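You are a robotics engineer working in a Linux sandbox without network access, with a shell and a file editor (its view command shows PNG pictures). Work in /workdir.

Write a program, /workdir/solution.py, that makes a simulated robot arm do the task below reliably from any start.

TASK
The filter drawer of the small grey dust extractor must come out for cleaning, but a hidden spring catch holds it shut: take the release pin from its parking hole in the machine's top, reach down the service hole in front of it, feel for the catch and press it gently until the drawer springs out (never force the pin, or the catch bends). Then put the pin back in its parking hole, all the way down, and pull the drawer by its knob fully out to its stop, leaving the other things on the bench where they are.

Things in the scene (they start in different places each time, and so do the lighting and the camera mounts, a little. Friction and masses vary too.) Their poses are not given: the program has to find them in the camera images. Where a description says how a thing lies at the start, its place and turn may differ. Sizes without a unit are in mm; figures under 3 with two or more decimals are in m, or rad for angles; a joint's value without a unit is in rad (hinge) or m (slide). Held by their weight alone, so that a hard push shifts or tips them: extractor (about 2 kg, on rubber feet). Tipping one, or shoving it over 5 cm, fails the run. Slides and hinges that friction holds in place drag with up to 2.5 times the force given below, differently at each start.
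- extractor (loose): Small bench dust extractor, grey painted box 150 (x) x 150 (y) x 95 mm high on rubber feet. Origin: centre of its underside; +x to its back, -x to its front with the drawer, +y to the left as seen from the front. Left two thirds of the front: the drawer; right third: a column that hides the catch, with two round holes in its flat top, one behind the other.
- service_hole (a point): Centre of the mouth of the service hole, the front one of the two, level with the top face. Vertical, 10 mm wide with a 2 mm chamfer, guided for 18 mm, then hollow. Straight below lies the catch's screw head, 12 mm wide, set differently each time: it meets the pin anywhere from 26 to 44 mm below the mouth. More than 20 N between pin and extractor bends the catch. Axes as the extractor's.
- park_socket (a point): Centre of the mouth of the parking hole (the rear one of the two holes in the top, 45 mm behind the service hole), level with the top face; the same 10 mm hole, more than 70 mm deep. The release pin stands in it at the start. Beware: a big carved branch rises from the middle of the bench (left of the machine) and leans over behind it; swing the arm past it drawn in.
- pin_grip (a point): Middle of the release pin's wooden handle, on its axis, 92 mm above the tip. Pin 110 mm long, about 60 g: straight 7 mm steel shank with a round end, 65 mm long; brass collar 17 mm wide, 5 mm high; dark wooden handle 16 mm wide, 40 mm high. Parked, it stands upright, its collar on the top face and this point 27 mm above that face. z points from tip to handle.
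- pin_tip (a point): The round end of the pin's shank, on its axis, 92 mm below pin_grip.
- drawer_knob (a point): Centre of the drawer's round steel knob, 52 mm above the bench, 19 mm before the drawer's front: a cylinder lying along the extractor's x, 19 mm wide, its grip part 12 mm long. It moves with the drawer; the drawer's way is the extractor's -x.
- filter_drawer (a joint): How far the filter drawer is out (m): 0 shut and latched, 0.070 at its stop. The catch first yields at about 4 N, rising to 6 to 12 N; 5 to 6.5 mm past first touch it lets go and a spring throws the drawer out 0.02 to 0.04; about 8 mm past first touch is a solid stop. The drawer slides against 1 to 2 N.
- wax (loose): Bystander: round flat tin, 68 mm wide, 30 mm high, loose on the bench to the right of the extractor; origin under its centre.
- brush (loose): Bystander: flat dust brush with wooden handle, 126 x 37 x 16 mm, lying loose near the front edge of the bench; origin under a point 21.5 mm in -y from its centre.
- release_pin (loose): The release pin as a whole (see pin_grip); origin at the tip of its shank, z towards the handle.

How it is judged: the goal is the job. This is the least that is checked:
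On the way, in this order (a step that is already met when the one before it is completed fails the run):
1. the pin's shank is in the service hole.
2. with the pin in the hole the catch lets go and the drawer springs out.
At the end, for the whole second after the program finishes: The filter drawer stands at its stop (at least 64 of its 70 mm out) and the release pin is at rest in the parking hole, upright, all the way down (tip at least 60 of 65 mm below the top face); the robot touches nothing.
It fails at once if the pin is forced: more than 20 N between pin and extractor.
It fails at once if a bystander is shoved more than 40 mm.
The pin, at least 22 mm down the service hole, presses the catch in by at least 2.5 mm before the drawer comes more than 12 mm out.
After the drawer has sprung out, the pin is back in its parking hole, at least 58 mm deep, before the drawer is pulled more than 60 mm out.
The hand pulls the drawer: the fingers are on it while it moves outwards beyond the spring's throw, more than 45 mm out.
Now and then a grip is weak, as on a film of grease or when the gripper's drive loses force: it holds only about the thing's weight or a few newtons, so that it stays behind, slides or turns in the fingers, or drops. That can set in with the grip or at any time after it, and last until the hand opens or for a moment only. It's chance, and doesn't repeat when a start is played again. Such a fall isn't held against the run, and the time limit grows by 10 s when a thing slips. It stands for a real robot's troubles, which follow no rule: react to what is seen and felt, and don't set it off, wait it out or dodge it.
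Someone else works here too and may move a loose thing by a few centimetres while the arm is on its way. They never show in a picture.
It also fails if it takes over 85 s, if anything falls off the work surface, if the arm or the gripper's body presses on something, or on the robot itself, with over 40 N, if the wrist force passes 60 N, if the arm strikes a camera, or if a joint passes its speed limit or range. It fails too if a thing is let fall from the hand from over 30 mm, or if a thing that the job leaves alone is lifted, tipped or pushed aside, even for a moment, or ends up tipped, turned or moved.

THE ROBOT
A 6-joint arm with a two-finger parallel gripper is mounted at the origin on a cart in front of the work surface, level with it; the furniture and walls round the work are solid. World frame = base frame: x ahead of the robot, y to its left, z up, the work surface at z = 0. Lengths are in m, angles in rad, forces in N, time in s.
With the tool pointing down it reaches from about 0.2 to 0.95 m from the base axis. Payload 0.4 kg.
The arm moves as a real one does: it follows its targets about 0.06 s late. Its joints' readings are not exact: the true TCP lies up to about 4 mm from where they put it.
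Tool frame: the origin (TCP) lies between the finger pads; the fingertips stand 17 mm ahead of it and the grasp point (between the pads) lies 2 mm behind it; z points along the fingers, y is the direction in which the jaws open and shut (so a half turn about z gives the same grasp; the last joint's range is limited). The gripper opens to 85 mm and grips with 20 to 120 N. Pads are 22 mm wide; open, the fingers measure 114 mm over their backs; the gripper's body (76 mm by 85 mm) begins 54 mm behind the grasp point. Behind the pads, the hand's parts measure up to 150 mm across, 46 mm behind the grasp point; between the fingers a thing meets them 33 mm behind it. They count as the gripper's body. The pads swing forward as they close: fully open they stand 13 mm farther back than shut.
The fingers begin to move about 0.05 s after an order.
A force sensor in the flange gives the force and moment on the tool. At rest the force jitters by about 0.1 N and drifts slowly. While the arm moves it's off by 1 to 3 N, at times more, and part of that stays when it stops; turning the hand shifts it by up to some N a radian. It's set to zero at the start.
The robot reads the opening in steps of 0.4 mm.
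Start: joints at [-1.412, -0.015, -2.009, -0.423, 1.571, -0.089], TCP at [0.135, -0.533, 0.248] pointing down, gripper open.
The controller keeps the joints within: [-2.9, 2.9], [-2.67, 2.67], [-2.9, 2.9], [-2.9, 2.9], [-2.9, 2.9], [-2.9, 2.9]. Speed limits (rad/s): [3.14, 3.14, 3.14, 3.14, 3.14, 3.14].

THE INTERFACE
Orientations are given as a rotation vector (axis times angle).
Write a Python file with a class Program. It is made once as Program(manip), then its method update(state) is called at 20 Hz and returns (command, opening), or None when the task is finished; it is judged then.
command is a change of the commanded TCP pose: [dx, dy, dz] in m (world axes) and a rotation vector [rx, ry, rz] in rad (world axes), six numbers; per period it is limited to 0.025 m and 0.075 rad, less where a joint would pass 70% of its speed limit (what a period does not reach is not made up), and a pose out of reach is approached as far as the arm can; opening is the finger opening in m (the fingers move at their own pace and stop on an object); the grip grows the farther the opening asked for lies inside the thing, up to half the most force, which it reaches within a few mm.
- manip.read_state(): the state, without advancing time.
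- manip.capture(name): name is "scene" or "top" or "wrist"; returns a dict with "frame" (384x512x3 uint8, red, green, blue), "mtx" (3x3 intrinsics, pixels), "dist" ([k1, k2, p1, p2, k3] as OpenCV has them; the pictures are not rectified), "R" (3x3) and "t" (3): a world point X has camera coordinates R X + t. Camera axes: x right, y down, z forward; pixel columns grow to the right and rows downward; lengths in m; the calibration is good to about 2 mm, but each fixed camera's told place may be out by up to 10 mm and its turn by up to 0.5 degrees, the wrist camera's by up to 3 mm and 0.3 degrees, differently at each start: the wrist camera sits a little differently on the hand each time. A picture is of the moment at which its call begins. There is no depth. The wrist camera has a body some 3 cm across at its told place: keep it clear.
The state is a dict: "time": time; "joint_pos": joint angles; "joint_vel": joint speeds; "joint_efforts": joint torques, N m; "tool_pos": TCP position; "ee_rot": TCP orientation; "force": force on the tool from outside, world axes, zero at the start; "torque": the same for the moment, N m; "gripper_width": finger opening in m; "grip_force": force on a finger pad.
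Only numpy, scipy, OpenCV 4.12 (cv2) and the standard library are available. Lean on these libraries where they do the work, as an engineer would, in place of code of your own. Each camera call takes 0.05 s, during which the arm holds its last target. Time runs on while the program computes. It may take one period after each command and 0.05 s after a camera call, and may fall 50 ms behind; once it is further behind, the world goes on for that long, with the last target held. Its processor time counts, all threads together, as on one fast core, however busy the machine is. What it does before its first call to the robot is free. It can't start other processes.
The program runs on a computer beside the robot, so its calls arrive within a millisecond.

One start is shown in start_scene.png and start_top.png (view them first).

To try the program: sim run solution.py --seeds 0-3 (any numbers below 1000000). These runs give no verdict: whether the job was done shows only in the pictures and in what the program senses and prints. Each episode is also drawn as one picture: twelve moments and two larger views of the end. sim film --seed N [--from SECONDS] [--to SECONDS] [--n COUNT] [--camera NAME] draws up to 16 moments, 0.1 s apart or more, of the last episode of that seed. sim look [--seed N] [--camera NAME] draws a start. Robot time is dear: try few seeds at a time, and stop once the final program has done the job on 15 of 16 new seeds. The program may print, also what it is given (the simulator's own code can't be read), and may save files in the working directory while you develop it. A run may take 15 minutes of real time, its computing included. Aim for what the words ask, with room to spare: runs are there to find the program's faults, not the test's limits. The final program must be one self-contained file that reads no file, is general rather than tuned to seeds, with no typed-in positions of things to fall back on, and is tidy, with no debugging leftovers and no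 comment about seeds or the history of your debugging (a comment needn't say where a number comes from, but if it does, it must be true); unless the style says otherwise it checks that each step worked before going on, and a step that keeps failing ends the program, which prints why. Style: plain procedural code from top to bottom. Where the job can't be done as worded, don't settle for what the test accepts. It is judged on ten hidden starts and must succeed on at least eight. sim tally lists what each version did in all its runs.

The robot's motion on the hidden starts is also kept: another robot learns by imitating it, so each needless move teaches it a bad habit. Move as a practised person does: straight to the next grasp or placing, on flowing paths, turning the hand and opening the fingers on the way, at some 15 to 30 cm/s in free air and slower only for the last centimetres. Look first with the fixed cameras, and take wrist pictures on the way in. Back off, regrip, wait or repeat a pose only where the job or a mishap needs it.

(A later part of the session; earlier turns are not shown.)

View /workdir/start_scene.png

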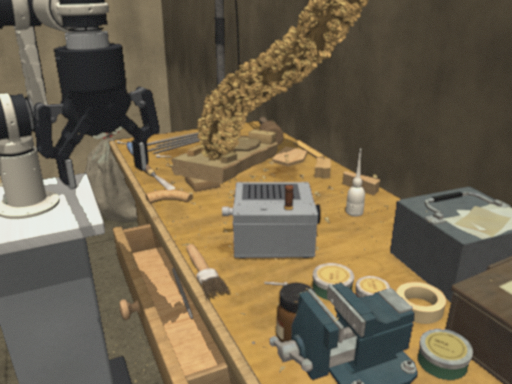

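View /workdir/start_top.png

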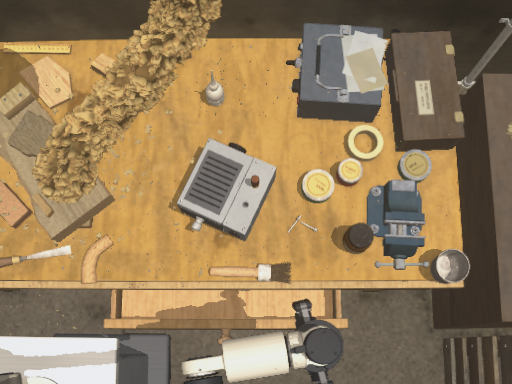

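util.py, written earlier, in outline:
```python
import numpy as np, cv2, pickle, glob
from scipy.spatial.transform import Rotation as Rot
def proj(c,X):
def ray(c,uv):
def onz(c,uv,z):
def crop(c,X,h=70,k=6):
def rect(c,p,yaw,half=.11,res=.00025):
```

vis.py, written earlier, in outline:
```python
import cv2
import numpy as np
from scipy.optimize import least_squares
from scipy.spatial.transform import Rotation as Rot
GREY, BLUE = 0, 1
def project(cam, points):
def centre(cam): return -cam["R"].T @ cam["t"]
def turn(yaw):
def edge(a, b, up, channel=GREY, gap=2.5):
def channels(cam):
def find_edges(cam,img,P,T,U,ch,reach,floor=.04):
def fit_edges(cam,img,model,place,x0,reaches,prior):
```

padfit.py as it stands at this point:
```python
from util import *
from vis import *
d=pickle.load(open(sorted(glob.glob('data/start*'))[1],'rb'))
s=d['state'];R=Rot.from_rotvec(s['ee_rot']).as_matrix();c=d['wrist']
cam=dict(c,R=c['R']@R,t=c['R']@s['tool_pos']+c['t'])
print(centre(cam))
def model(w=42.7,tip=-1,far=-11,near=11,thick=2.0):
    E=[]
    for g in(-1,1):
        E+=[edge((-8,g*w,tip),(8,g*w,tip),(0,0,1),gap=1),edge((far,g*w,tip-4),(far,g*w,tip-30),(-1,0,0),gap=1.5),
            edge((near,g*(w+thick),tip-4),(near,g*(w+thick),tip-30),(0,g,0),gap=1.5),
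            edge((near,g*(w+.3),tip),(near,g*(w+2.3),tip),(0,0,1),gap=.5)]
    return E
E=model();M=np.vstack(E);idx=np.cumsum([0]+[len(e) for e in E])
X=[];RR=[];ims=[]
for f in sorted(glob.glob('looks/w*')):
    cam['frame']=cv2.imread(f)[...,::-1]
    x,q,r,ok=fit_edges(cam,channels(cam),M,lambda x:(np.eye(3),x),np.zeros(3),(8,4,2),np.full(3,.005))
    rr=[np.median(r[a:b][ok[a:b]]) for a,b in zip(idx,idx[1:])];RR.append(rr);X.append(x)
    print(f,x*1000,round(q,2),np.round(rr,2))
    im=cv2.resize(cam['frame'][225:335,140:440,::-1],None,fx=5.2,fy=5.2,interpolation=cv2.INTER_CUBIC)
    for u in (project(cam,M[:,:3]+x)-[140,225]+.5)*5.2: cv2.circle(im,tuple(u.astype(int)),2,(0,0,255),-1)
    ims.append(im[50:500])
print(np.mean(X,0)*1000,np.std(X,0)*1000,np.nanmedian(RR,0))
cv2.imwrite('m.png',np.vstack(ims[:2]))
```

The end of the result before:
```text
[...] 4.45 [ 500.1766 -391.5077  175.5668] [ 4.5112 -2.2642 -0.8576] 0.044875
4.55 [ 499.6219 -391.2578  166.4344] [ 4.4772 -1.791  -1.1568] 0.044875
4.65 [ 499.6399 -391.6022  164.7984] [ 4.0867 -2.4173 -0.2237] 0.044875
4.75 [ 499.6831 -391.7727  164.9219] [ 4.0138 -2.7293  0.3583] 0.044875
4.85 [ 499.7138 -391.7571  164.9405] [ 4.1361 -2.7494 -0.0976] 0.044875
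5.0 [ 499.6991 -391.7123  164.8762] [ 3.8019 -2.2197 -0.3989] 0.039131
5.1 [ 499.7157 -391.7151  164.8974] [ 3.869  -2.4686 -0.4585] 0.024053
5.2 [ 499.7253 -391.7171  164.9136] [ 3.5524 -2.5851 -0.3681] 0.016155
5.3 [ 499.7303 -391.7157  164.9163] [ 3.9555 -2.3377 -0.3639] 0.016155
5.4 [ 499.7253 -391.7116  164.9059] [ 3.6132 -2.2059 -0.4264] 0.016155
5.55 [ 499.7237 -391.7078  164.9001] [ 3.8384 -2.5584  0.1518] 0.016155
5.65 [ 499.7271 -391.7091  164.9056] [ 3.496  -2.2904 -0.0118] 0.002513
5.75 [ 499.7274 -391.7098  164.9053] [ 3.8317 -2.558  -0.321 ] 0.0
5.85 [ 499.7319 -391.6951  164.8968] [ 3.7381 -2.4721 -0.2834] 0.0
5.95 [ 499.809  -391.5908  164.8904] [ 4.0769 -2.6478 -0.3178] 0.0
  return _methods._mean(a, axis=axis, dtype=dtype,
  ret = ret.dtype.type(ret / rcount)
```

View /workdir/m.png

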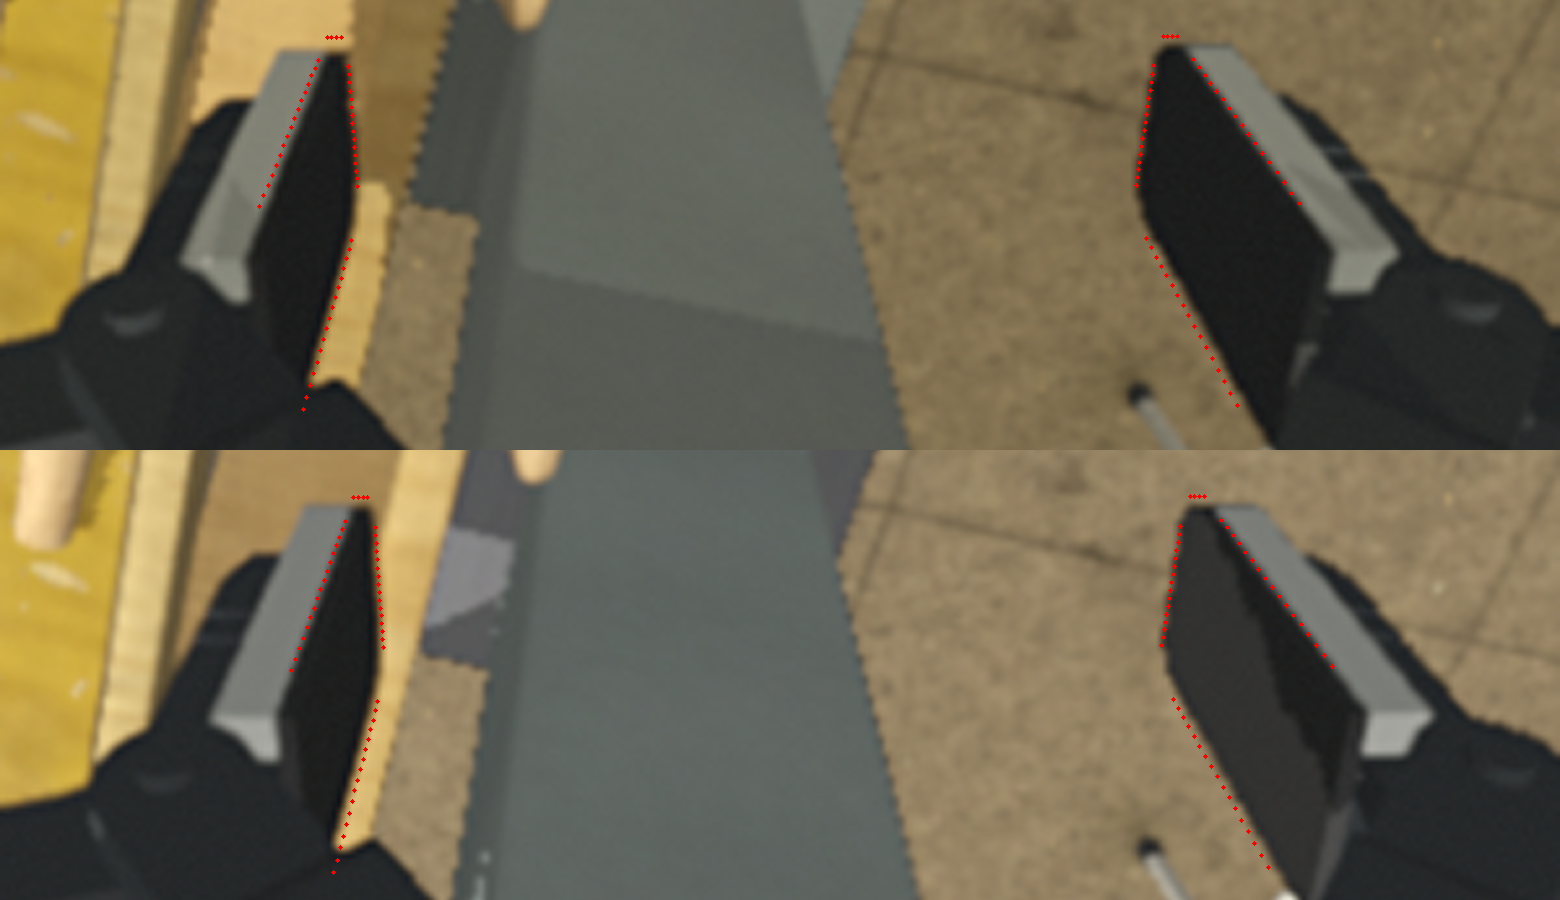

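```bash
cd /workdir; cat > padfit.py <<'E'
from util import *
from vis import *
d=pickle.load(open(sorted(glob.glob('data/start*'))[1],'rb'))
s=d['state'];R=Rot.from_rotvec(s['ee_rot']).as_matrix();c=d['wrist']
cam=dict(c,R=c['R']@R,t=c['R']@s['tool_pos']+c['t'])
def model(w,tip,far,near,thick):
    E=[]
    for g in(-1,1):
        E+=[edge((-6.5,g*w,tip),(6,g*w,tip),(0,0,1),gap=1),edge((far,g*w,tip-4),(far,g*w,tip-26),(-1,0,0),gap=1.5),
            edge((near,g*(w+thick),tip-4),(near,g*(w+thick),tip-30),(0,g,0),gap=1.5),
            edge((near,g*(w+.5),tip),(near,g*(w+2.2),tip),(0,0,1),gap=.3)]
    return E
par=np.array([42.7,2,-10,8,2.])
F=[cv2.imread(f)[...,::-1] for f in sorted(glob.glob('looks/w*'))]
for it in range(3):
    M=np.vstack(model(*par));obs=[];X=[];Q=[]
    for f in F:
        cam['frame']=f;img=channels(cam)
        x,q,r,ok=fit_edges(cam,img,M,lambda x:(np.eye(3),x),np.zeros(3),(8,4,2),np.full(3,.005));X.append(x);Q.append(q)
        obs.append(find_edges(cam,img,M[:,:3]+x,M[:,3:6],M[:,6:9],M[:,9].astype(int),2))
    print(np.mean(X,0)*1e3,np.std(X,0)*1e3,np.abs(X).max(0)*1e3,np.round(Q,2))
    def res(v):
        M=np.vstack(model(*v[:5]));X=v[5:].reshape(-1,3)/1e3
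        return np.concatenate([((project(cam,M[:,:3]+x)-a)*n).sum(1)[ok] for x,(a,n,ok) in zip(X,obs)]+[X.ravel()*100])
    r=least_squares(res,np.r_[par,np.ravel(X)*1e3],loss='soft_l1',f_scale=.3);par=r.x[:5];print(par,np.std(r.fun))
E
python3 padfit.py
cat > facefit.py <<'E'
from util import *
from vis import *
def model(eye,gx0,gx1,gy0,gy1,s0,sw,sy0,sy1,foot):
    E={}
    for nm,(a,b,up) in dict(gx0=((gx0,gy0+2,0),(gx0,gy1-2,0),(-1,0,0)),gx1=((gx1,gy0+2,0),(gx1,gy1-2,0),(1,0,0)),gy0=((gx0+2,gy0,0),(gx1-2,gy0,0),(0,-1,0)),gy1=((gx0+2,gy1,0),(gx1-2,gy1,0),(0,1,0))).items(): E[nm]=edge(a,b,up)
    for g in(-1,1):
        E['slot%d'%g]=np.vstack([edge((s0+12*k+g*sw,-3,0),(s0+12*k+g*sw,57,0),(g,0,0),gap=10) for k in range(8)])
    for nm,o in dict(back=(1,0,0),front=(-1,0,0),left=(0,1,0),right=(0,-1,0)).items():
        o=np.array(o);t=np.cross(o,(0,0,1));a,b=75*o-72*t,75*o+72*t
        if eye@o<.075: E[nm]=edge(a,b,-o,BLUE)
        else:
            E[nm+'G']=edge(a,b,-o); E[nm+'B']=edge(a-(0,0,foot),b-(0,0,foot),(0,0,1),BLUE)
    return E
par=[-61,51,-12,66,-47,2,-6,60,91]
for f in sorted(glob.glob('data/p2*')):
  c,yaw,log,pics=pickle.load(open(f,'rb'))
  s=pics[2][2];R=Rot.from_rotvec(s['ee_rot']).as_matrix();cw=pics[2][3]
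  cam=dict(cw,R=cw['R']@R,t=cw['R']@s['tool_pos']+cw['t'])
  w,tip,far,near,thick=42.7,2,-10,8,2.
  x0=np.r_[c,yaw]
  for i in (0,4,5,6,11):
    tag,n,s,cam=pics[i];img=channels(cam)
    best=None
    E=model(turn(yaw).T@(centre(cam)-c),*par);M=np.vstack(list(E.values()));idx=np.cumsum([0]+[len(e) for e in E.values()])
    for dx in(-.006,0,.006):
      o=fit_edges(cam,img,M,lambda x:(turn(x[3]),x[:3]),x0+[dx,0,0,0],(5,3,2,2),np.array([.02,.02,.02,.1]))
      if best is None or o[1]>best[1]:best=o
    x,q,r,ok=best
    g=ok&(abs(r)<1.2)
    print(tag,n,x*[1e3,1e3,1e3,57.3],round(q,2),{k:(round(float(np.median(r[a:b][g[a:b]])),2),int(g[a:b].sum())) for k,a,b in zip(E,idx,idx[1:]) if g[a:b].sum()>3})
    if i in(4,11): cv2.imwrite(f'r{i}.png',grid(rect(cam,x[:3],x[3])))
cv2.imwrite('m.png',np.hstack([cv2.imread('r4.png'),cv2.imread('r11.png')]))
E
python3 facefit.py
```

View /workdir/m.png

```text
[0.7144 0.3199 0.4668] [1.5212 1.1942 1.2926] [4.2891 2.7963 3.0173] [0.48 0.68 0.54 0.53 0.52 0.53 0.53 0.53 0.54 0.59 0.58 0.53 0.54 0.54 0.53 0.52 0.54 0.55 0.54 0.62 0.51 0.73 0.55 0.59 0.59 0.62 0.54 0.53 0.54 0.53]
[ 18.5667 -71.2371  44.3493  53.4051   0.6383] 0.22369725390469292
[ 0.8362 -0.3893 -1.4857] [0.4698 0.2768 1.0527] [1.7457 1.2146 3.1817] [0.11 0.12 0.12 0.11 0.15 0.16 0.17 0.14 0.18 0.14 0.16 0.17 0.16 0.16 0.14 0.15 0.14 0.16 0.12 0.12 0.15 0.12 0.17 0.18 0.16 0.15 0.16 0.16 0.21 0.12]
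[ 19.146  -71.5842  44.1221  53.6125   0.4831] 0.8692747599962523
[ 0.1461 -0.0135 -0.279 ] [0.4903 0.2506 0.8823] [1.1627 0.7722 2.0263] [0.16 0.2  0.12 0.14 0.15 0.16 0.17 0.15 0.16 0.12 0.19 0.2  0.15 0.15 0.12 0.22 0.17 0.16 0.14 0.16 0.14 0.17 0.21 0.21 0.2  0.16 0.16 0.15 0.21 0.17]
[ 18.992  -72.7563  44.5954  54.1936   0.3344] 0.9017502865637799
start top [ 493.9447 -306.2307   84.7482  -12.2028] 0.96 {'gx0': (-0.05, 29), 'gx1': (-0.02, 29), 'gy0': (-0.37, 43), 'gy1': (0.12, 43), 'slot-1': (-0.02, 48), 'slot1': (-0.06, 48), 'back': (-0.16, 42), 'frontG': (0.02, 57), 'frontB': (-0.07, 53), 'left': (0.16, 57), 'rightG': (0.1, 56), 'rightB': (-0.32, 57)}
b wrist [ 487.9663 -314.1854   91.1864  -12.4899] 0.55 {'gx1': (0.02, 27), 'gy0': (-0.32, 30), 'gy1': (-0.32, 38), 'slot-1': (0.27, 36), 'slot1': (0.26, 38), 'front': (-0.61, 6), 'left': (-0.09, 45), 'rightG': (0.11, 53), 'rightB': (-0.77, 54)}
c wrist [ 487.9933 -314.4924   91.4228  -12.4446] 0.56 {'gx1': (-0.05, 27), 'gy0': (-0.22, 39), 'gy1': (-0.31, 33), 'slot-1': (0.28, 35), 'slot1': (0.22, 34), 'left': (-0.09, 37), 'rightG': (0.06, 54), 'rightB': (-0.65, 55)}
d wrist [ 497.4986 -317.8939  104.0728  -12.2538] 0.21 {'gy0': (0.11, 12), 'slot-1': (0.19, 4), 'back': (-0.0, 25), 'front': (-0.73, 5), 'left': (0.41, 15), 'rightB': (-0.01, 57)}
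k wrist [ 498.7894 -308.1854   93.2689  -12.3829] 0.31 {'gx0': (-0.05, 26), 'gy1': (-0.06, 19), 'slot-1': (0.2, 30), 'slot1': (0.18, 30), 'front': (-0.02, 51)}
start top [ 499.9631 -334.5921   93.18    -25.8991] 0.96 {'gx0': (0.0, 29), 'gx1': (0.03, 29), 'gy0': (-0.47, 43), 'gy1': (0.15, 43), 'slot-1': (-0.05, 48), 'slot1': (-0.07, 48), 'back': (0.1, 43), 'frontG': (-0.08, 57), 'frontB': (0.11, 53), 'left': (0.12, 57), 'rightG': (-0.01, 57), 'rightB': (-0.16, 57)}
b wrist [ 491.9519 -330.8196   91.6241  -25.9334] 0.62 {'gx0': (-0.08, 6), 'gx1': (0.0, 29), 'gy0': (-0.17, 32), 'gy1': (-0.05, 41), 'slot-1': (0.21, 39), 'slot1': (0.23, 39), 'front': (0.69, 28), 'left': (-0.04, 43), 'rightG': (0.15, 44), 'rightB': (-0.43, 57)}
c wrist [ 492.0741 -330.7231   91.4508  -25.637 ] 0.55 {'gx0': (-0.73, 16), 'gx1': (-0.08, 29), 'gy0': (-0.1, 42), 'gy1': (-0.03, 33), 'slot-1': (0.16, 37), 'slot1': (0.29, 33), 'back': (0.8, 11), 'front': (-0.03, 29), 'left': (-0.07, 35), 'rightB': (-0.12, 57)}
d wrist [ 492.1329 -330.5373   91.7129  -25.7134] 0.46 {'gx0': (-0.82, 10), 'gx1': (-0.07, 21), 'gy0': (-0.56, 33), 'gy1': (-0.08, 32), 'slot-1': (0.17, 30), 'slot1': (0.28, 32), 'back': (0.71, 8), 'front': (-0.14, 24), 'left': (-0.2, 32), 'rightB': (-0.09, 57)}
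k wrist [ 489.4061 -335.0396   93.158   -25.8212] 0.57 {'gx0': (-0.1, 28), 'gy0': (-0.18, 36), 'gy1': (0.18, 36), 'slot-1': (0.24, 42), 'slot1': (0.17, 42), 'front': (-0.03, 50), 'left': (0.81, 30), 'right': (-0.31, 42)}
```

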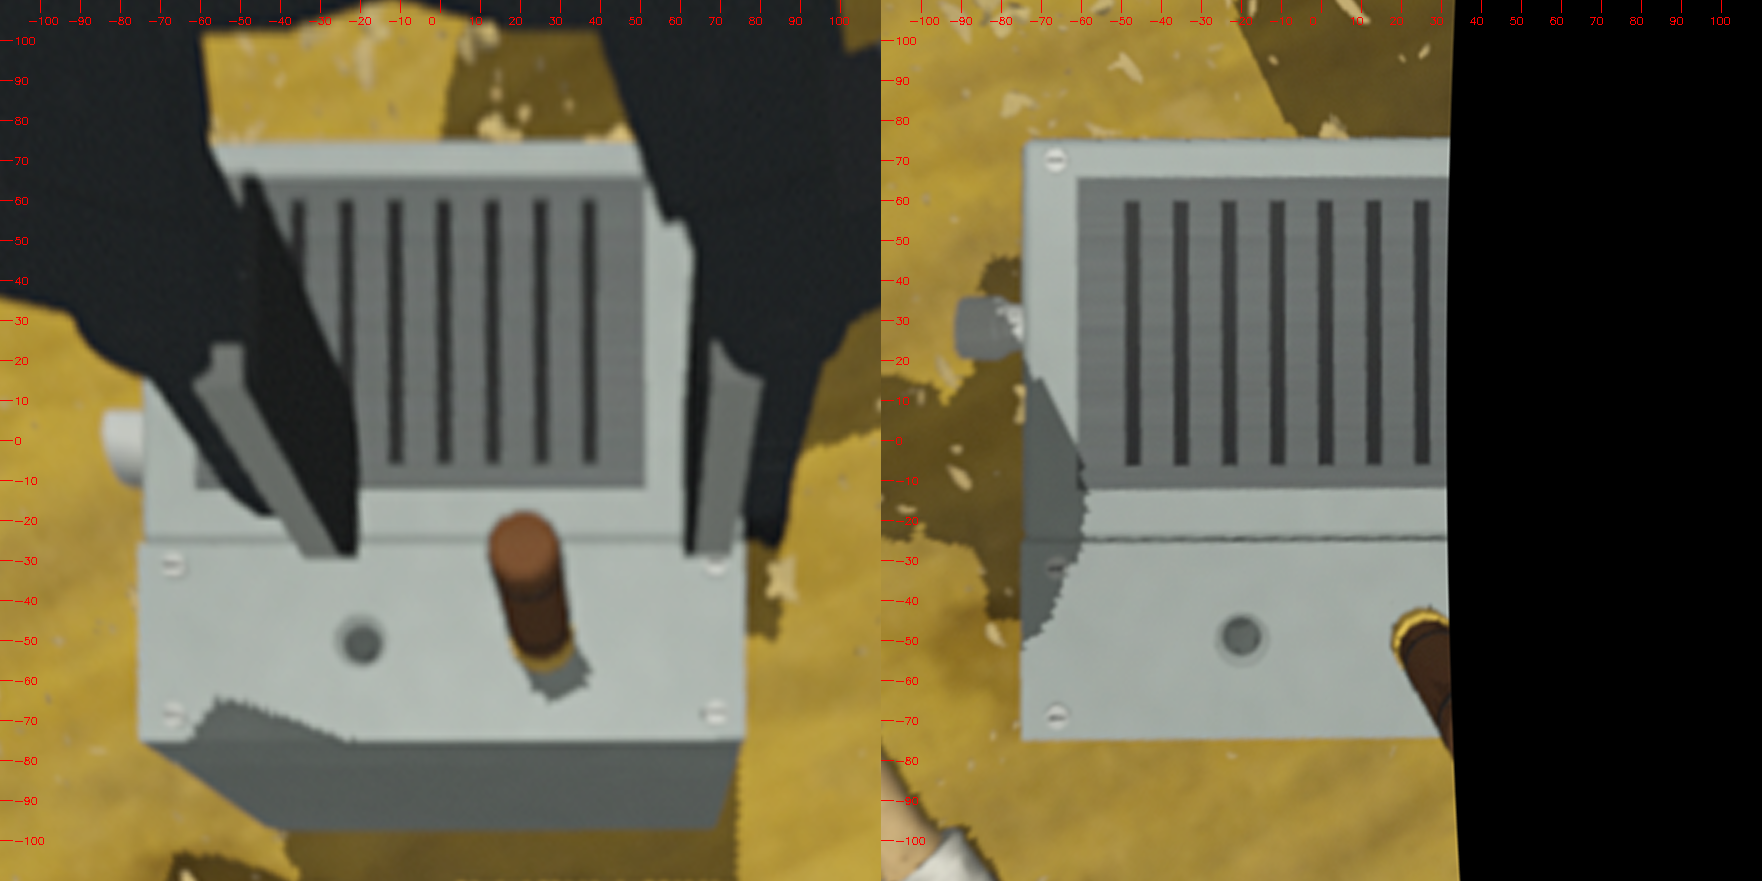

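```bash
cd /workdir; sed -i 's/\[X.ravel()\*100\]/[X.ravel()*100,[(v[0]-42.7)*300]]/' padfit.py; python3 padfit.py
cat > facefit.py <<'E'
from util import *
from vis import *
names='gx0 gx1 gy0 gy1 s0 pitch sw gz foot mf mb'.split()
def model(eye,gx0,gx1,gy0,gy1,s0,pitch,sw,gz,foot,mf,mb):
    E={}
    for nm,(a,b,up) in dict(gx0=((gx0,-9.5,gz),(gx0,64,gz),(-1,0,0)),gx1=((gx1,-9.5,gz),(gx1,64,gz),(1,0,0)),gy0=((-58,gy0,gz),(48,gy0,gz),(0,-1,0)),gy1=((-58,gy1,gz),(48,gy1,gz),(0,1,0))).items(): E[nm]=edge(a,b,up)
    for g in(-1,1):
        E['slot%d'%g]=np.vstack([edge((s0+pitch*k+g*sw,-3,gz),(s0+pitch*k+g*sw,58,gz),(g,0,0),gap=10) for k in range(8)])
    for nm,(a,b,o) in dict(back=((75,-73,0),(75,-27,0),(1,0,0)),front=((-75,-73,0),(-75,-27,0),(-1,0,0)),mb=((mb,-23,0),(mb,73,0),(1,0,0)),mf=((mf,-23,0),(mf,73,0),(-1,0,0)),left=((-72,75,0),(72,75,0),(0,1,0)),right=((-72,-75,0),(72,-75,0),(0,-1,0))).items():
        a,b,o=map(np.array,(a,b,o))
        if eye@o<.075: E[nm]=edge(a,b,-o,BLUE)
        else:
            E[nm+'G']=edge(a,b,-o); E[nm+'B']=edge(a-(0,0,foot),b-(0,0,foot),(0,0,1),BLUE)
    return E
par=np.array([-61,51,-12,66,-47,12,1.9,.5,91,-74,74.])
V=[]
for f in sorted(glob.glob('data/p2*')):
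  c,yaw,log,pics=pickle.load(open(f,'rb'))
  for i in (0,4,5,6,7,11):
    tag,n,s,cam=pics[i];img=channels(cam);eye=turn(yaw).T@(centre(cam)-c)
    M=np.vstack(list(model(eye,*par).values()))
    o=max((fit_edges(cam,img,M,lambda x:(turn(x[3]),x[:3]),np.r_[c,yaw]+[dx,dy,-.002,0],(5,3,2,2),np.array([.02,.02,.02,.1])) for dx in(-.008,0,.008) for dy in (-.005,.005)),key=lambda o:o[1])
    V.append([cam,img,eye,o[0]])
for it in range(2):
    obs=[]
    for cam,img,eye,x in V:
        M=np.vstack(list(model(eye,*par).values()));R=turn(x[3])
        obs.append(find_edges(cam,img,M[:,:3]@R.T+x[:3],M[:,3:6]@R.T,M[:,6:9]@R.T,M[:,9].astype(int),1.5))
    def res(v):
        out=[]
        for (cam,img,eye,_),x,(a,n,ok) in zip(V,v[11:].reshape(-1,6),obs):
            M=np.vstack(list(model(eye,*v[:11]).values()));R=turn(x[3]/100)@Rot.from_rotvec([x[4]/100,x[5]/100,0]).as_matrix()
            out+=[((project(cam,M[:,:3]@R.T+x[:3]/1e3)-a)*n).sum(1)[ok],x[4:]*.5]
        return np.concatenate(out)
    r=least_squares(res,np.r_[par,np.ravel([np.r_[v[3]*[1e3,1e3,1e3,100],0,0] for v in V])],loss='cauchy',f_scale=.3,max_nfev=15);par=r.x[:11]
    X=r.x[11:].reshape(-1,6)
    for v,x in zip(V,X): v[3]=x[:4]/[1e3,1e3,1e3,100]
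    print(dict(zip(names,np.round(par,2).tolist())),np.median(abs(r.fun)))
print(X)
cv2.imwrite('m.png',np.hstack([grid(rect(V[i][0],V[i][3][:3],V[i][3][3])) for i in (7,11)]))
E
python3 facefit.py
```

```text
[0.7144 0.3199 0.4668] [1.5212 1.1942 1.2926] [4.2891 2.7963 3.0173] [0.48 0.68 0.54 0.53 0.52 0.53 0.53 0.53 0.54 0.59 0.58 0.53 0.54 0.54 0.53 0.52 0.54 0.55 0.54 0.62 0.51 0.73 0.55 0.59 0.59 0.62 0.54 0.53 0.54 0.53]
[ 42.7      2.4477 -10.4123   9.2793   2.3002] 0.4042616951150917
[-0.5806  0.402   0.14  ] [1.3882 1.1704 1.2511] [2.6512 2.5774 2.2831] [0.86 0.82 0.82 0.82 0.81 0.81 0.82 0.82 0.81 0.85 0.8  0.82 0.78 0.82 0.81 0.84 0.81 0.82 0.83 0.78 0.85 0.82 0.82 0.82 0.99 0.75 0.79 0.82 0.82 0.81]
[ 42.7      2.3795 -10.7941   9.1129   2.3015] 0.4264934967931527
[-0.2239  0.4301 -0.0483] [1.3961 1.1712 1.1935] [2.5968 2.6016 2.1363] [0.93 0.92 0.79 0.82 0.81 0.79 0.81 0.82 0.81 0.98 0.88 0.96 0.88 0.83 0.89 0.91 0.86 0.9  0.97 0.9  0.77 0.9  0.84 0.9  1.   0.78 0.71 0.94 0.81 0.84]
[ 42.7      2.3839 -10.9911   8.92     2.3008] 0.4259138132031849
{'gx0': -60.72, 'gx1': 50.68, 'gy0': -13.09, 'gy1': 65.04, 's0': -46.91, 'pitch': 11.99, 'sw': 1.81, 'gz': 1.34, 'foot': 81.95, 'mf': -74.46, 'mb': 74.66} 0.11095423888287018
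{'gx0': -60.71, 'gx1': 50.6, 'gy0': -13.14, 'gy1': 65.03, 's0': -46.92, 'pitch': 11.98, 'sw': 1.81, 'gz': 1.38, 'foot': 81.46, 'mf': -74.45, 'mb': 74.68} 0.1127456240457617
[[ 491.8818 -306.6543   91.8945  -21.1524    0.2701    1.3083]
 [ 500.0349 -317.8686   93.0547  -21.3482   -1.1223    0.9764]
 [ 500.0055 -317.5418   92.5437  -21.5029   -0.7579    0.466 ]
 [ 488.4125 -314.9811   92.7312  -21.4004   -0.8027    0.858 ]
 [ 500.1762 -317.5851   92.829   -21.4508   -0.8484    0.7613]
 [ 498.0502 -310.7031   92.5173  -21.311     0.2299    3.5813]
 [ 498.1852 -334.7784   99.7757  -44.9893   -0.4112    1.5808]
 [ 491.9658 -332.4153   93.9502  -44.6451   -1.4621    0.5319]
 [ 492.2121 -331.6343   93.205   -44.5354   -1.5707    0.507 ]
 [ 491.9449 -332.023    93.5398  -44.9887   -1.0606   -0.2921]
 [ 492.0003 -332.0214   93.5753  -45.0074   -1.0991   -0.3741]
 [ 489.6717 -334.2939   93.2275  -44.8133   -0.747     0.8395]]
```

```bash
cd /workdir; cat > head.py <<'E'
"""Open the dust extractor's filter drawer.

Take the release pin, press the hidden catch through the service hole, park the
pin again, and pull the drawer to its stop.  Lengths are in m unless marked mm.

The machine's frame, as used here, has its origin in the middle of the top face.
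"""
from types import SimpleNamespace

import cv2
import numpy as np
from scipy.interpolate import CubicHermiteSpline
from scipy.optimize import least_squares
from scipy.spatial.transform import Rotation

cv2.setNumThreads(1)

PERIOD = 0.05
UP = np.array([0.0, 0.0, 1.0])

# The machine, in its own frame.
HEIGHT = 0.095
SERVICE = np.array([-0.020, -0.050, 0.0])
PARK = np.array([0.025, -0.050, 0.0])
KNOB = np.array([-0.094, 0.026, 0.052 - HEIGHT])
STROKE = 0.070

# The pin.
SHANK = 0.065
GRIP = 0.092

GREY, BLUE = 0, 1


class Failure(Exception):
    """A step did not work and cannot be put right."""


# ------------------------------------------------------------------ geometry

def turn(yaw):
    c, s = np.cos(yaw), np.sin(yaw)
    return np.array([[c, -s, 0], [s, c, 0], [0, 0, 1]])


def on_machine(pose, point):
    """World position of a point of the machine, whose pose is (x, y, z, yaw)."""
    return pose[:3] + turn(pose[3]) @ point


def project(cam, points):
    q = points @ cam["R"].T + cam["t"]
    n = q[..., :2] / q[..., 2:]
    n = n * (1 + cam["dist"][0] * (n ** 2).sum(-1, keepdims=True))
    return n @ cam["mtx"][:2, :2].T + cam["mtx"][:2, 2]


def eye(cam):
    return -cam["R"].T @ cam["t"]


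def seen_from(cam, rotation, origin):
    """The same camera, taking points given in another frame."""
    return dict(cam, R=cam["R"] @ rotation, t=cam["R"] @ origin + cam["t"])


# -------------------------------------------------------------- edge fitting

def edge(start, end, rising, channel=GREY, gap=2.5):
    """Samples of a straight edge given in mm.

    A row holds the point, the edge's direction, the direction in which the
    picture's channel rises across it, and that channel.
    """
    start, end = np.array(start, float), np.array(end, float)
    length = np.linalg.norm(end - start)
    count = max(2, int(length / gap))
    points = start + np.outer((np.arange(count) + 0.5) / count, end - start)
    rest = np.r_[(end - start) / length, rising, channel]
    return np.c_[points / 1000, np.tile(rest, (count, 1))]


def sample(image, pixels):
    return cv2.remap(image, pixels.astype(np.float32), None, cv2.INTER_CUBIC)


def in_view(cam, points):
    return sample(cam["clear"], project(cam, points)[None])[0] > 127


def find_edges(cam, edges, reach):
    """The strongest step within reach pixels across each edge sample."""
    points = edges[:, :3]
    pixels = project(cam, points)
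    along = project(cam, points + 1e-3 * edges[:, 3:6]) - pixels
    rising = project(cam, points + 1e-3 * edges[:, 6:9]) - pixels
    normal = np.c_[-along[:, 1], along[:, 0]] / np.linalg.norm(along, axis=1, keepdims=True)
    normal *= np.sign((rising * normal).sum(1, keepdims=True))
    steps = np.arange(-reach - 1, reach + 1.01, 0.25)
    profile = sample(cam["image"], pixels[:, None] + steps[:, None] * normal[:, None])
    rows = np.arange(len(edges))
    value = cv2.GaussianBlur(profile[rows, :, edges[:, 9].astype(int)], (9, 1), 2)
    rise = value[:, 4:] - value[:, :-4]
    peak = rise.argmax(1)
    found = (peak > 1) & (peak < rise.shape[1] - 2) & in_view(cam, points)
    found &= rise[rows, peak] > 0.04 * (profile[rows, peak + 2, GREY] + 20)
    peak = np.clip(peak, 1, rise.shape[1] - 2)
    a, b, c = (rise[rows, peak + k] for k in (-1, 0, 1))
    shift = steps[peak + 2] + 0.125 * (a - c) / np.minimum(a - 2 * b + c, -1e-6)
    return pixels + shift[:, None] * normal, normal, found


def fit_edges(cam, edges, place, guess, spread, reaches):
    """Fit the parameters of place(x) -> (rotation, origin) to the picture.

    Returns them and the share of the visible edge samples that agree.
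    """
    x = guess
    for reach in reaches:
        view = seen_from(cam, *place(x))
        pixels, normal, found = find_edges(view, edges, reach)

        def miss(x):
            return ((project(seen_from(cam, *place(x)), edges[:, :3]) - pixels) * normal).sum(1)

        x = least_squares(lambda x: np.r_[miss(x)[found], (x - guess) / spread * reach / 6], x,
                          loss="cauchy", f_scale=reach / 6, x_scale=spread, max_nfev=8).x
    visible = in_view(view, edges[:, :3]).sum()
    return x, (found & (abs(miss(x)) < 0.8)).sum() / max(visible, len(edges) / 3)


# ---------------------------------------------------------------- perception

def outline_edges(viewpoint):
    """The rim of the top face and of the grille, as seen from a point in the machine's frame."""
    edges = [edge((-60.7, -10, 1), (-60.7, 63, 1), (-1, 0, 0)),
             edge((50.7, -10, 1), (50.7, 63, 1), (1, 0, 0)),
             edge((-58, -12.5, 1), (48, -12.5, 1), (0, -1, 0)),
             edge((-58, 65.4, 1), (48, 65.4, 1), (0, 1, 0))]
    for outward in np.array([(1, 0, 0), (-1, 0, 0), (0, 1, 0), (0, -1, 0)]):
        along = np.cross(outward, UP)
        against_bench = viewpoint @ outward < 0.075
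        edges.append(edge(75 * outward - 73 * along, 75 * outward + 73 * along, -outward,
                          BLUE if against_bench else GREY, gap=2))
    return np.vstack(edges)


def slot_edges():
    return np.vstack([edge((x + 1.8 * side, -3, 1), (x + 1.8 * side, 58, 1), (side, 0, 0), gap=10)
                      for x in np.arange(8) * 12 - 47 for side in (-1, 1)])


def pad_edges():
    """The dark faces of the fully open finger pads, in the tool frame."""
    edges = []
    for side in (-1, 1):
        face, back = 42.7 * side, 45.0 * side
        edges += [edge((-6.5, face, 2.4), (6, face, 2.4), (0, 0, 1), gap=1),
                  edge((-11, face, -2), (-11, face, -24), (-1, 0, 0), gap=1.5),
                  edge((8.9, back, -2), (8.9, back, -28), (0, side, 0), gap=1.5),
                  edge((8.9, face + side / 2, 2.4), (8.9, back, 2.4), (0, 0, 1), gap=0.3)]
    return np.vstack(edges)


def picture(bot, name):
    """A picture with its grey and blueness channels, and a mask of what the hand leaves clear."""
    state = bot.manip.read_state()
    cam = dict(bot.manip.capture(name))
    red, green, blue = cv2.split(cam["frame"].astype(np.float32))
    cam["image"] = cv2.merge([(red + green + blue) / 3, blue - red])
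    cam["clear"] = np.full(red.shape, 255, np.uint8)
    cam["tool"] = Rotation.from_rotvec(state["ee_rot"]).as_matrix(), state["tool_pos"]
    if name == "wrist" and bot.mount is not None:
        cam["t"] = cam["t"] + cam["R"] @ cam["tool"][0] @ bot.mount
        view = seen_from(cam, *cam["tool"])
        half = state["gripper_width"] / 2 - 0.001
        tip = 0.018 - 0.013 * (half / 0.042) ** 2
        finger = [(half, tip, 0.012), (half + 0.010, tip, 0.012), (half, -0.05, 0.012)]
        links = [(half, tip - 0.035, 0.015), (half + 0.028, tip - 0.030, 0.015),
                 (0.075, -0.06, 0.015), (0.005, -0.06, 0.02)]
        for part in (finger, links):
            for side in (-1, 1):
                corners = np.array([(s * x, side * y, z) for y, z, x in part for s in (-1, 1)])
                hull = cv2.convexHull(project(view, corners).astype(np.int32))
                cv2.fillConvexPoly(cam["clear"], hull, 0)
        cam["clear"][int(project(view, np.array([0.02, 0, -0.052]))[1]):] = 0
    return cam


def calibrate_mount(cam):
    """The shift, in tool axes, that makes the wrist camera see the pads where they are."""
    view = seen_from(cam, *cam["tool"])
    shift, share = fit_edges(view, pad_edges(), lambda x: (np.eye(3), x), np.zeros(3),
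                             np.full(3, 0.003), (8, 4, 2, 2))
    if share < 0.5:
        raise Failure("the wrist camera does not see the finger pads")
    return shift


def search_outline(cam, middle, span, yaws, cell):
    """The best match of the top face's outline within span of middle, at its height."""
    half = int(0.11 / cell)
    ticks = np.arange(-half - int(span / cell), half + int(span / cell) + 1) * cell
    grid = np.dstack([*np.meshgrid(middle[0] + ticks, middle[1] + ticks),
                      np.full((len(ticks),) * 2, middle[2])])
    pixels = project(cam, grid)
    flat = cv2.GaussianBlur(sample(cam["image"], pixels), (0, 0), 0.7)
    clear = cv2.erode(sample(cam["clear"], pixels), None) > 127
    slope = np.stack(np.gradient(flat, axis=(1, 0)), axis=3)
    slope /= np.linalg.norm(slope, axis=3, keepdims=True) + 0.05 * abs(flat[..., :1, None]) + 1
    slope = (slope * clear[..., None, None]).reshape(*clear.shape, 4).astype(np.float32)
    matches = []
    for yaw in yaws:
        edges = outline_edges(turn(-yaw) @ (eye(cam) - middle))
        column, row = (np.rint(edges[:, :3] @ turn(yaw).T / cell).astype(int) + half).T[:2]
        template = np.zeros((2 * half + 1, 2 * half + 1, 2, 2), np.float32)
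        np.add.at(template, (row, column, edges[:, 9].astype(int)), (edges[:, 6:9] @ turn(yaw).T)[:, :2])
        scores = cv2.matchTemplate(slope, template.reshape(*template.shape[:2], 4), cv2.TM_CCORR)
        _, score, _, (column, row) = cv2.minMaxLoc(scores)
        matches.append((score, np.r_[grid[row + half, column + half], yaw]))
    return max(matches, key=lambda match: match[0])[1]


def fit_machine(cam, guess, height_spread):
    edges = np.vstack([outline_edges(turn(-guess[3]) @ (eye(cam) - guess[:3])), slot_edges()])
    return fit_edges(cam, edges, lambda x: (turn(x[3]), x[:3]), guess,
                     np.array([0.005, 0.005, height_spread, 0.05]), (3, 3, 2))


def find_machine(cam):
    """The machine's pose from the top camera, searched for over all the bench in view."""
    axis = cam["R"][2]
    middle = eye(cam) + axis * (HEIGHT - eye(cam)[2]) / axis[2]
    rough = search_outline(cam, middle, 0.26, np.radians(np.arange(-65, 30, 6)), 0.005)
    near = search_outline(cam, rough[:3], 0.01, rough[3] + np.radians([-4, -2, 0, 2, 4]), 0.002)
    pose, share = fit_machine(cam, near, 1e-5)
    if share < 0.5:
        raise Failure("the top camera does not show the extractor")
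    return pose


def refind_machine(cam, pose):
    """The machine's pose from a wrist picture, allowing for its having been moved; or None."""
    for span, turns in ((0.02, [0]), (0.07, np.arange(-20, 21, 4))):
        guess = search_outline(cam, pose[:3], span, pose[3] + np.radians(turns), 0.0025)
        found, share = fit_machine(cam, guess, 0.003)
        print('   refind', span, found * [1e3, 1e3, 1e3, 57.3], round(share, 2))
        if share > 0.6:
            return found
    return None


E
cat > motion.py <<'E'
# -------------------------------------------------------------------- motion

def hand_rotation(yaw):
    """The hand pointing down, its x axis (the camera's side) at the given yaw."""
    return Rotation.from_euler("z", yaw) * Rotation.from_euler("x", np.pi)


def step(bot, target):
    """One period towards target (x, y, z, yaw), trimming away the arm's own small errors."""
    state = bot.state
    expected = (bot.target + bot.before) / 2
    error = expected[:3] - state["tool_pos"]
    speed = np.linalg.norm(bot.velocity[:3])
    if speed > 0.005:
        error -= bot.velocity[:3] * (error @ bot.velocity[:3]) / speed ** 2
    if speed < 0.12:
        bot.trim = np.clip(bot.trim + 0.2 * error * bot.free, -0.003, 0.003)
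        twist = (hand_rotation(expected[3]) * Rotation.from_rotvec(state["ee_rot"]).inv()).as_rotvec()
        bot.tilt[:2] = np.clip(bot.tilt[:2] + 0.1 * twist[:2], -0.01, 0.01)
    position = target[:3] + bot.trim
    rotation = Rotation.from_rotvec(bot.tilt) * hand_rotation(target[3])
    command = np.r_[position - bot.position, (rotation * bot.rotation.inv()).as_rotvec()]
    bot.position, bot.rotation = position, rotation
    bot.velocity = (target - bot.target) / PERIOD
    bot.before, bot.target = bot.target, np.array(target)
    yield command, bot.opening


def hold(bot, periods):
    for _ in range(periods):
        yield from step(bot, bot.target)


def move(bot, point, yaw, speed, leave=(0, 0, 0), stop=None):
    """Flow from the present motion to point, passing it with the velocity leave.

    Returns True if stop() ended the move early.
    """
    goal = np.r_[point, yaw]
    distance = np.linalg.norm(point - bot.target[:3])
    duration = max(distance / speed, np.sqrt(distance / 0.25), abs(yaw - bot.target[3]) / 0.95)
    count = max(2, round(duration / PERIOD))
    path = CubicHermiteSpline([0, count * PERIOD], [bot.target, goal], [bot.velocity, np.r_[leave, 0]])
    for target in path(np.arange(1, count + 1) * PERIOD):
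        if stop and stop():
            return True
        yield from step(bot, target)
    return False


E
cat > job0.py <<'E'
def creep(bot, z, speed, limit, zero):
    while abs(bot.target[2] - z) > 1e-6:
        f = bot.state['force'] - zero
        if np.linalg.norm(f) > limit: return True
        t = bot.target.copy(); t[2] += np.clip(z - t[2], -speed * PERIOD, speed * PERIOD)
        yield from step(bot, t)
    return False

def job(bot):
    pose = find_machine(picture(bot, "top"))
    bot.mount = calibrate_mount(picture(bot, "wrist"))
    print(pose, bot.mount)
    def look(p):
        q = refind_machine(picture(bot, "wrist"), p)
        return p if q is None else q
    bot.opening = 0.05
    side = -np.pi / 2
    yield from move(bot, on_machine(pose, PARK + (-0.025, -0.015, 0.110)), pose[3] + side, 0.22, turn(pose[3]) @ (0.09, 0.055, -0.05))
    pose = look(pose)
    yield from move(bot, on_machine(pose, PARK + 0.072 * UP), pose[3] + side, 0.09, -0.05 * UP)
    pose = look(pose)
    bot.opening = 0.03
    yield from move(bot, on_machine(pose, PARK + 0.027 * UP), pose[3] + side, 0.08)
    yield from hold(bot, 2)
    look(pose)
    bot.opening = 0.008
    yield from hold(bot, 8)
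    look(pose)
    yield from move(bot, on_machine(pose, PARK + (GRIP + .005) * UP), pose[3] + side, 0.1)
    look(pose)
    yield from move(bot, on_machine(pose, SERVICE + (GRIP + .004) * UP), pose[3] + side, 0.08)
    yield from hold(bot, 3)
    look(pose)
    zero = bot.state['force'].copy()
    bot.free = np.array([1, 1, 0])
    hit = yield from creep(bot, pose[2] + GRIP - .008, .015, 5, zero)
    if hit: return
    hit = yield from creep(bot, pose[2] + GRIP - .048, .02, 3.2, zero)
    print('touch', hit, bot.state['time'], pose[2] + GRIP - bot.state['tool_pos'][2])
    hit = yield from creep(bot, bot.state['tool_pos'][2] - .0085, .005, 14, zero)
    print('press', hit, bot.state['time'], pose[2] + GRIP - bot.state['tool_pos'][2])
    yield from creep(bot, bot.target[2] + .002, .02, 99, zero)
    look(pose); picture(bot, 'scene')
    yield from move(bot, on_machine(pose, SERVICE + (GRIP + .005) * UP), pose[3] + side, 0.1)
    look(pose)
    yield from move(bot, on_machine(pose, PARK + (GRIP + .004) * UP), pose[3] + side, 0.08)
    yield from hold(bot, 3)
    look(pose)
    zero = bot.state['force'].copy()
    yield from creep(bot, pose[2] + GRIP - .008, .015, 5, zero)
    yield from creep(bot, pose[2] + .035, .05, 5, zero)
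    hit = yield from creep(bot, pose[2] + .025, .008, 4, zero)
    print('seat', hit, bot.state['time'], pose[2] + GRIP - bot.state['tool_pos'][2])
    bot.opening = .045; bot.free = np.ones(3)
    yield from hold(bot, 3)
    yield from move(bot, on_machine(pose, PARK + 0.07 * UP), pose[3] + side, 0.1, (0, 0, .05))
    look(pose)
    yield from move(bot, on_machine(pose, KNOB + (-.03, 0, .09)), pose[3], 0.2, (0, 0, -.05))
    look(pose)
    yield from move(bot, on_machine(pose, KNOB + (-.03, 0, .05)), pose[3], 0.1)
    look(pose); picture(bot, 'scene')


E
cat > tail.py <<'E'
def run(manip, bot):
    state = bot.state
    rotation = Rotation.from_rotvec(state["ee_rot"])
    x_axis = rotation.as_matrix()[:, 0]
    bot.manip, bot.mount, bot.opening = manip, None, 0.085
    bot.position, bot.rotation = np.array(state["tool_pos"]), rotation
    bot.before = bot.target = np.r_[bot.position, np.arctan2(x_axis[1], x_axis[0])]
    bot.velocity, bot.trim, bot.tilt, bot.free = np.zeros(4), np.zeros(3), np.zeros(3), np.ones(3)
    try:
        yield from job(bot)
    except Failure as failure:
        print(f"Stopped at {bot.state['time']:.1f} s: {failure}")


class Program:
    def __init__(self, manip):
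        self.bot = SimpleNamespace()
        self.commands = run(manip, self.bot)

    def update(self, state):
        self.bot.state = state
        return next(self.commands, None)
E
cat > dbg.py <<'E'

import pickle as _pk, time as _tm
np.set_printoptions(precision=2, suppress=True, linewidth=150)
_P, _picture, _pics, _log = Program, picture, [], []
def picture(bot, name):
    c = _picture(bot, name)
    _pics.append(dict({k: v for k, v in c.items() if k != 'image'}, name=name, time=bot.state['time'], width=bot.state['gripper_width']))
    return c
class Program(_P):
    def update(self, state):
        t0 = _tm.process_time()
        out = super().update(state)
        _log.append(dict(state, target=self.bot.target.copy(), trim=self.bot.trim.copy(), opening=self.bot.opening, cpu=_tm.process_time() - t0))
        if out is None:
            picture(self.bot, 'scene'); picture(self.bot, 'wrist')
            f = '/workdir/data/run_%d_%d.pkl' % (_tm.time(), _pics[0]['t'][0] * 1e4 % 1000)
            _pk.dump((_log, _pics), open(f, 'wb')); print(f, 'max cpu', np.sort([l['cpu'] for l in _log])[-4:])
        return out
E
cat head.py motion.py job0.py tail.py dbg.py > dev.py; sim run dev.py --seeds 0-1
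```

```text
seed 0: ran (17.66 s, 1.36 s of it while the program computed)
  peaks (forces smoothed over 0.04 s; joint_speed as a share of its limit): {'wrist_N': 7.89, 'joint_speed': 0.44}
  printed:
    [ 0.5  -0.33  0.1  -0.45] [-0.  0. -0.]
       refind 0.02 [ 492.93 -333.73   92.73  -25.53] 0.7
       refind 0.02 [ 492.7  -334.19   93.28  -25.74] 0.57
       refind 0.07 [ 492.7  -334.19   93.28  -25.74] 0.57
       refind 0.02 [ 483.66 -352.51   92.85  -25.84] 0.48
       refind 0.07 [ 483.66 -352.51   92.85  -25.84] 0.48
       refind 0.02 [ 483.6  -352.54   92.86  -25.75] 0.46
       refind 0.07 [ 483.6  -352.54   92.86  -25.75] 0.46
       refind 0.02 [ 486.23 -348.28   93.67  -25.91] 0.48
       refind 0.07 [ 486.23 -348.28   93.67  -25.91] 0.48
       refind 0.02 [ 492.28 -334.     93.36  -25.26] 0.53
       refind 0.07 [ 492.28 -334.     93.36  -25.26] 0.53
    touch False 8.7583 0.047410494943886966
    press False 10.3583 0.056172491184623585
       refind 0.02 [ 484.13 -351.75   93.06  -25.7 ] 0.5
       refind 0.07 [ 484.13 -351.75   93.06  -25.7 ] 0.5
       refind 0.02 [ 492.29 -334.06   93.29  -25.32] 0.52
       refind 0.07 [ 492.29 -334.06   93.29  -25.32] 0.52
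       refind 0.02 [ 486.34 -347.93   93.54  -25.85] 0.48
       refind 0.07 [ 486.34 -347.93   93.54  -25.85] 0.48
    seat True 13.4833 0.029910370789768104
       refind 0.02 [ 485.07 -349.85   93.02  -25.86] 0.55
       refind 0.07 [ 485.07 -349.85   93.02  -25.86] 0.55
       refind 0.02 [ 491.28 -333.66   92.45  -25.7 ] 0.96
       refind 0.02 [ 491.32 -333.83   92.47  -25.8 ] 0.86
    /workdir/data/run_1799218475_949.pkl max cpu [0.45 0.47 0.48 0.69]
seed 1: ran (16.12 s, 0.42 s of it while the program computed)
  peaks (forces smoothed over 0.04 s; joint_speed as a share of its limit): {'wrist_N': 7.49, 'joint_speed': 0.46}
  printed:
    [ 0.49 -0.31  0.09 -0.21] [-0. -0. -0.]
       refind 0.02 [ 498.28 -318.27   93.3   -12.39] 0.87
       refind 0.02 [ 498.58 -318.19   93.78  -12.48] 0.76
       refind 0.02 [ 498.61 -318.05   93.77  -12.42] 0.64
       refind 0.02 [ 498.65 -318.05   93.81  -12.44] 0.65
       refind 0.02 [ 498.48 -318.26   93.94  -12.42] 0.66
       refind 0.02 [ 498.36 -318.23   93.4   -12.42] 0.69
    touch True 7.675 0.0351934393447981
    press False 9.225 0.041498068868919574
       refind 0.02 [ 498.37 -318.26   93.66  -12.47] 0.63
       refind 0.02 [ 497.29 -317.65   93.67  -12.88] 0.58
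       refind 0.07 [ 497.29 -317.65   93.67  -12.88] 0.58
       refind 0.02 [ 497.48 -317.68   94.15  -12.9 ] 0.63
    seat True 12.125 0.031679573946713085
       refind 0.02 [ 497.66 -317.58   93.89  -13.  ] 0.77
       refind 0.02 [ 496.23 -318.48   92.52  -12.87] 0.89
       refind 0.02 [ 496.36 -318.52   92.52  -12.91] 0.78
    /workdir/data/run_1799218445_875.pkl max cpu [0.1  0.11 0.57 0.67]
seed 0 drawn, picture: /workdir/pics/film_6_0.png
seed 1 drawn, picture: /workdir/pics/film_6_1.png
2 run
```

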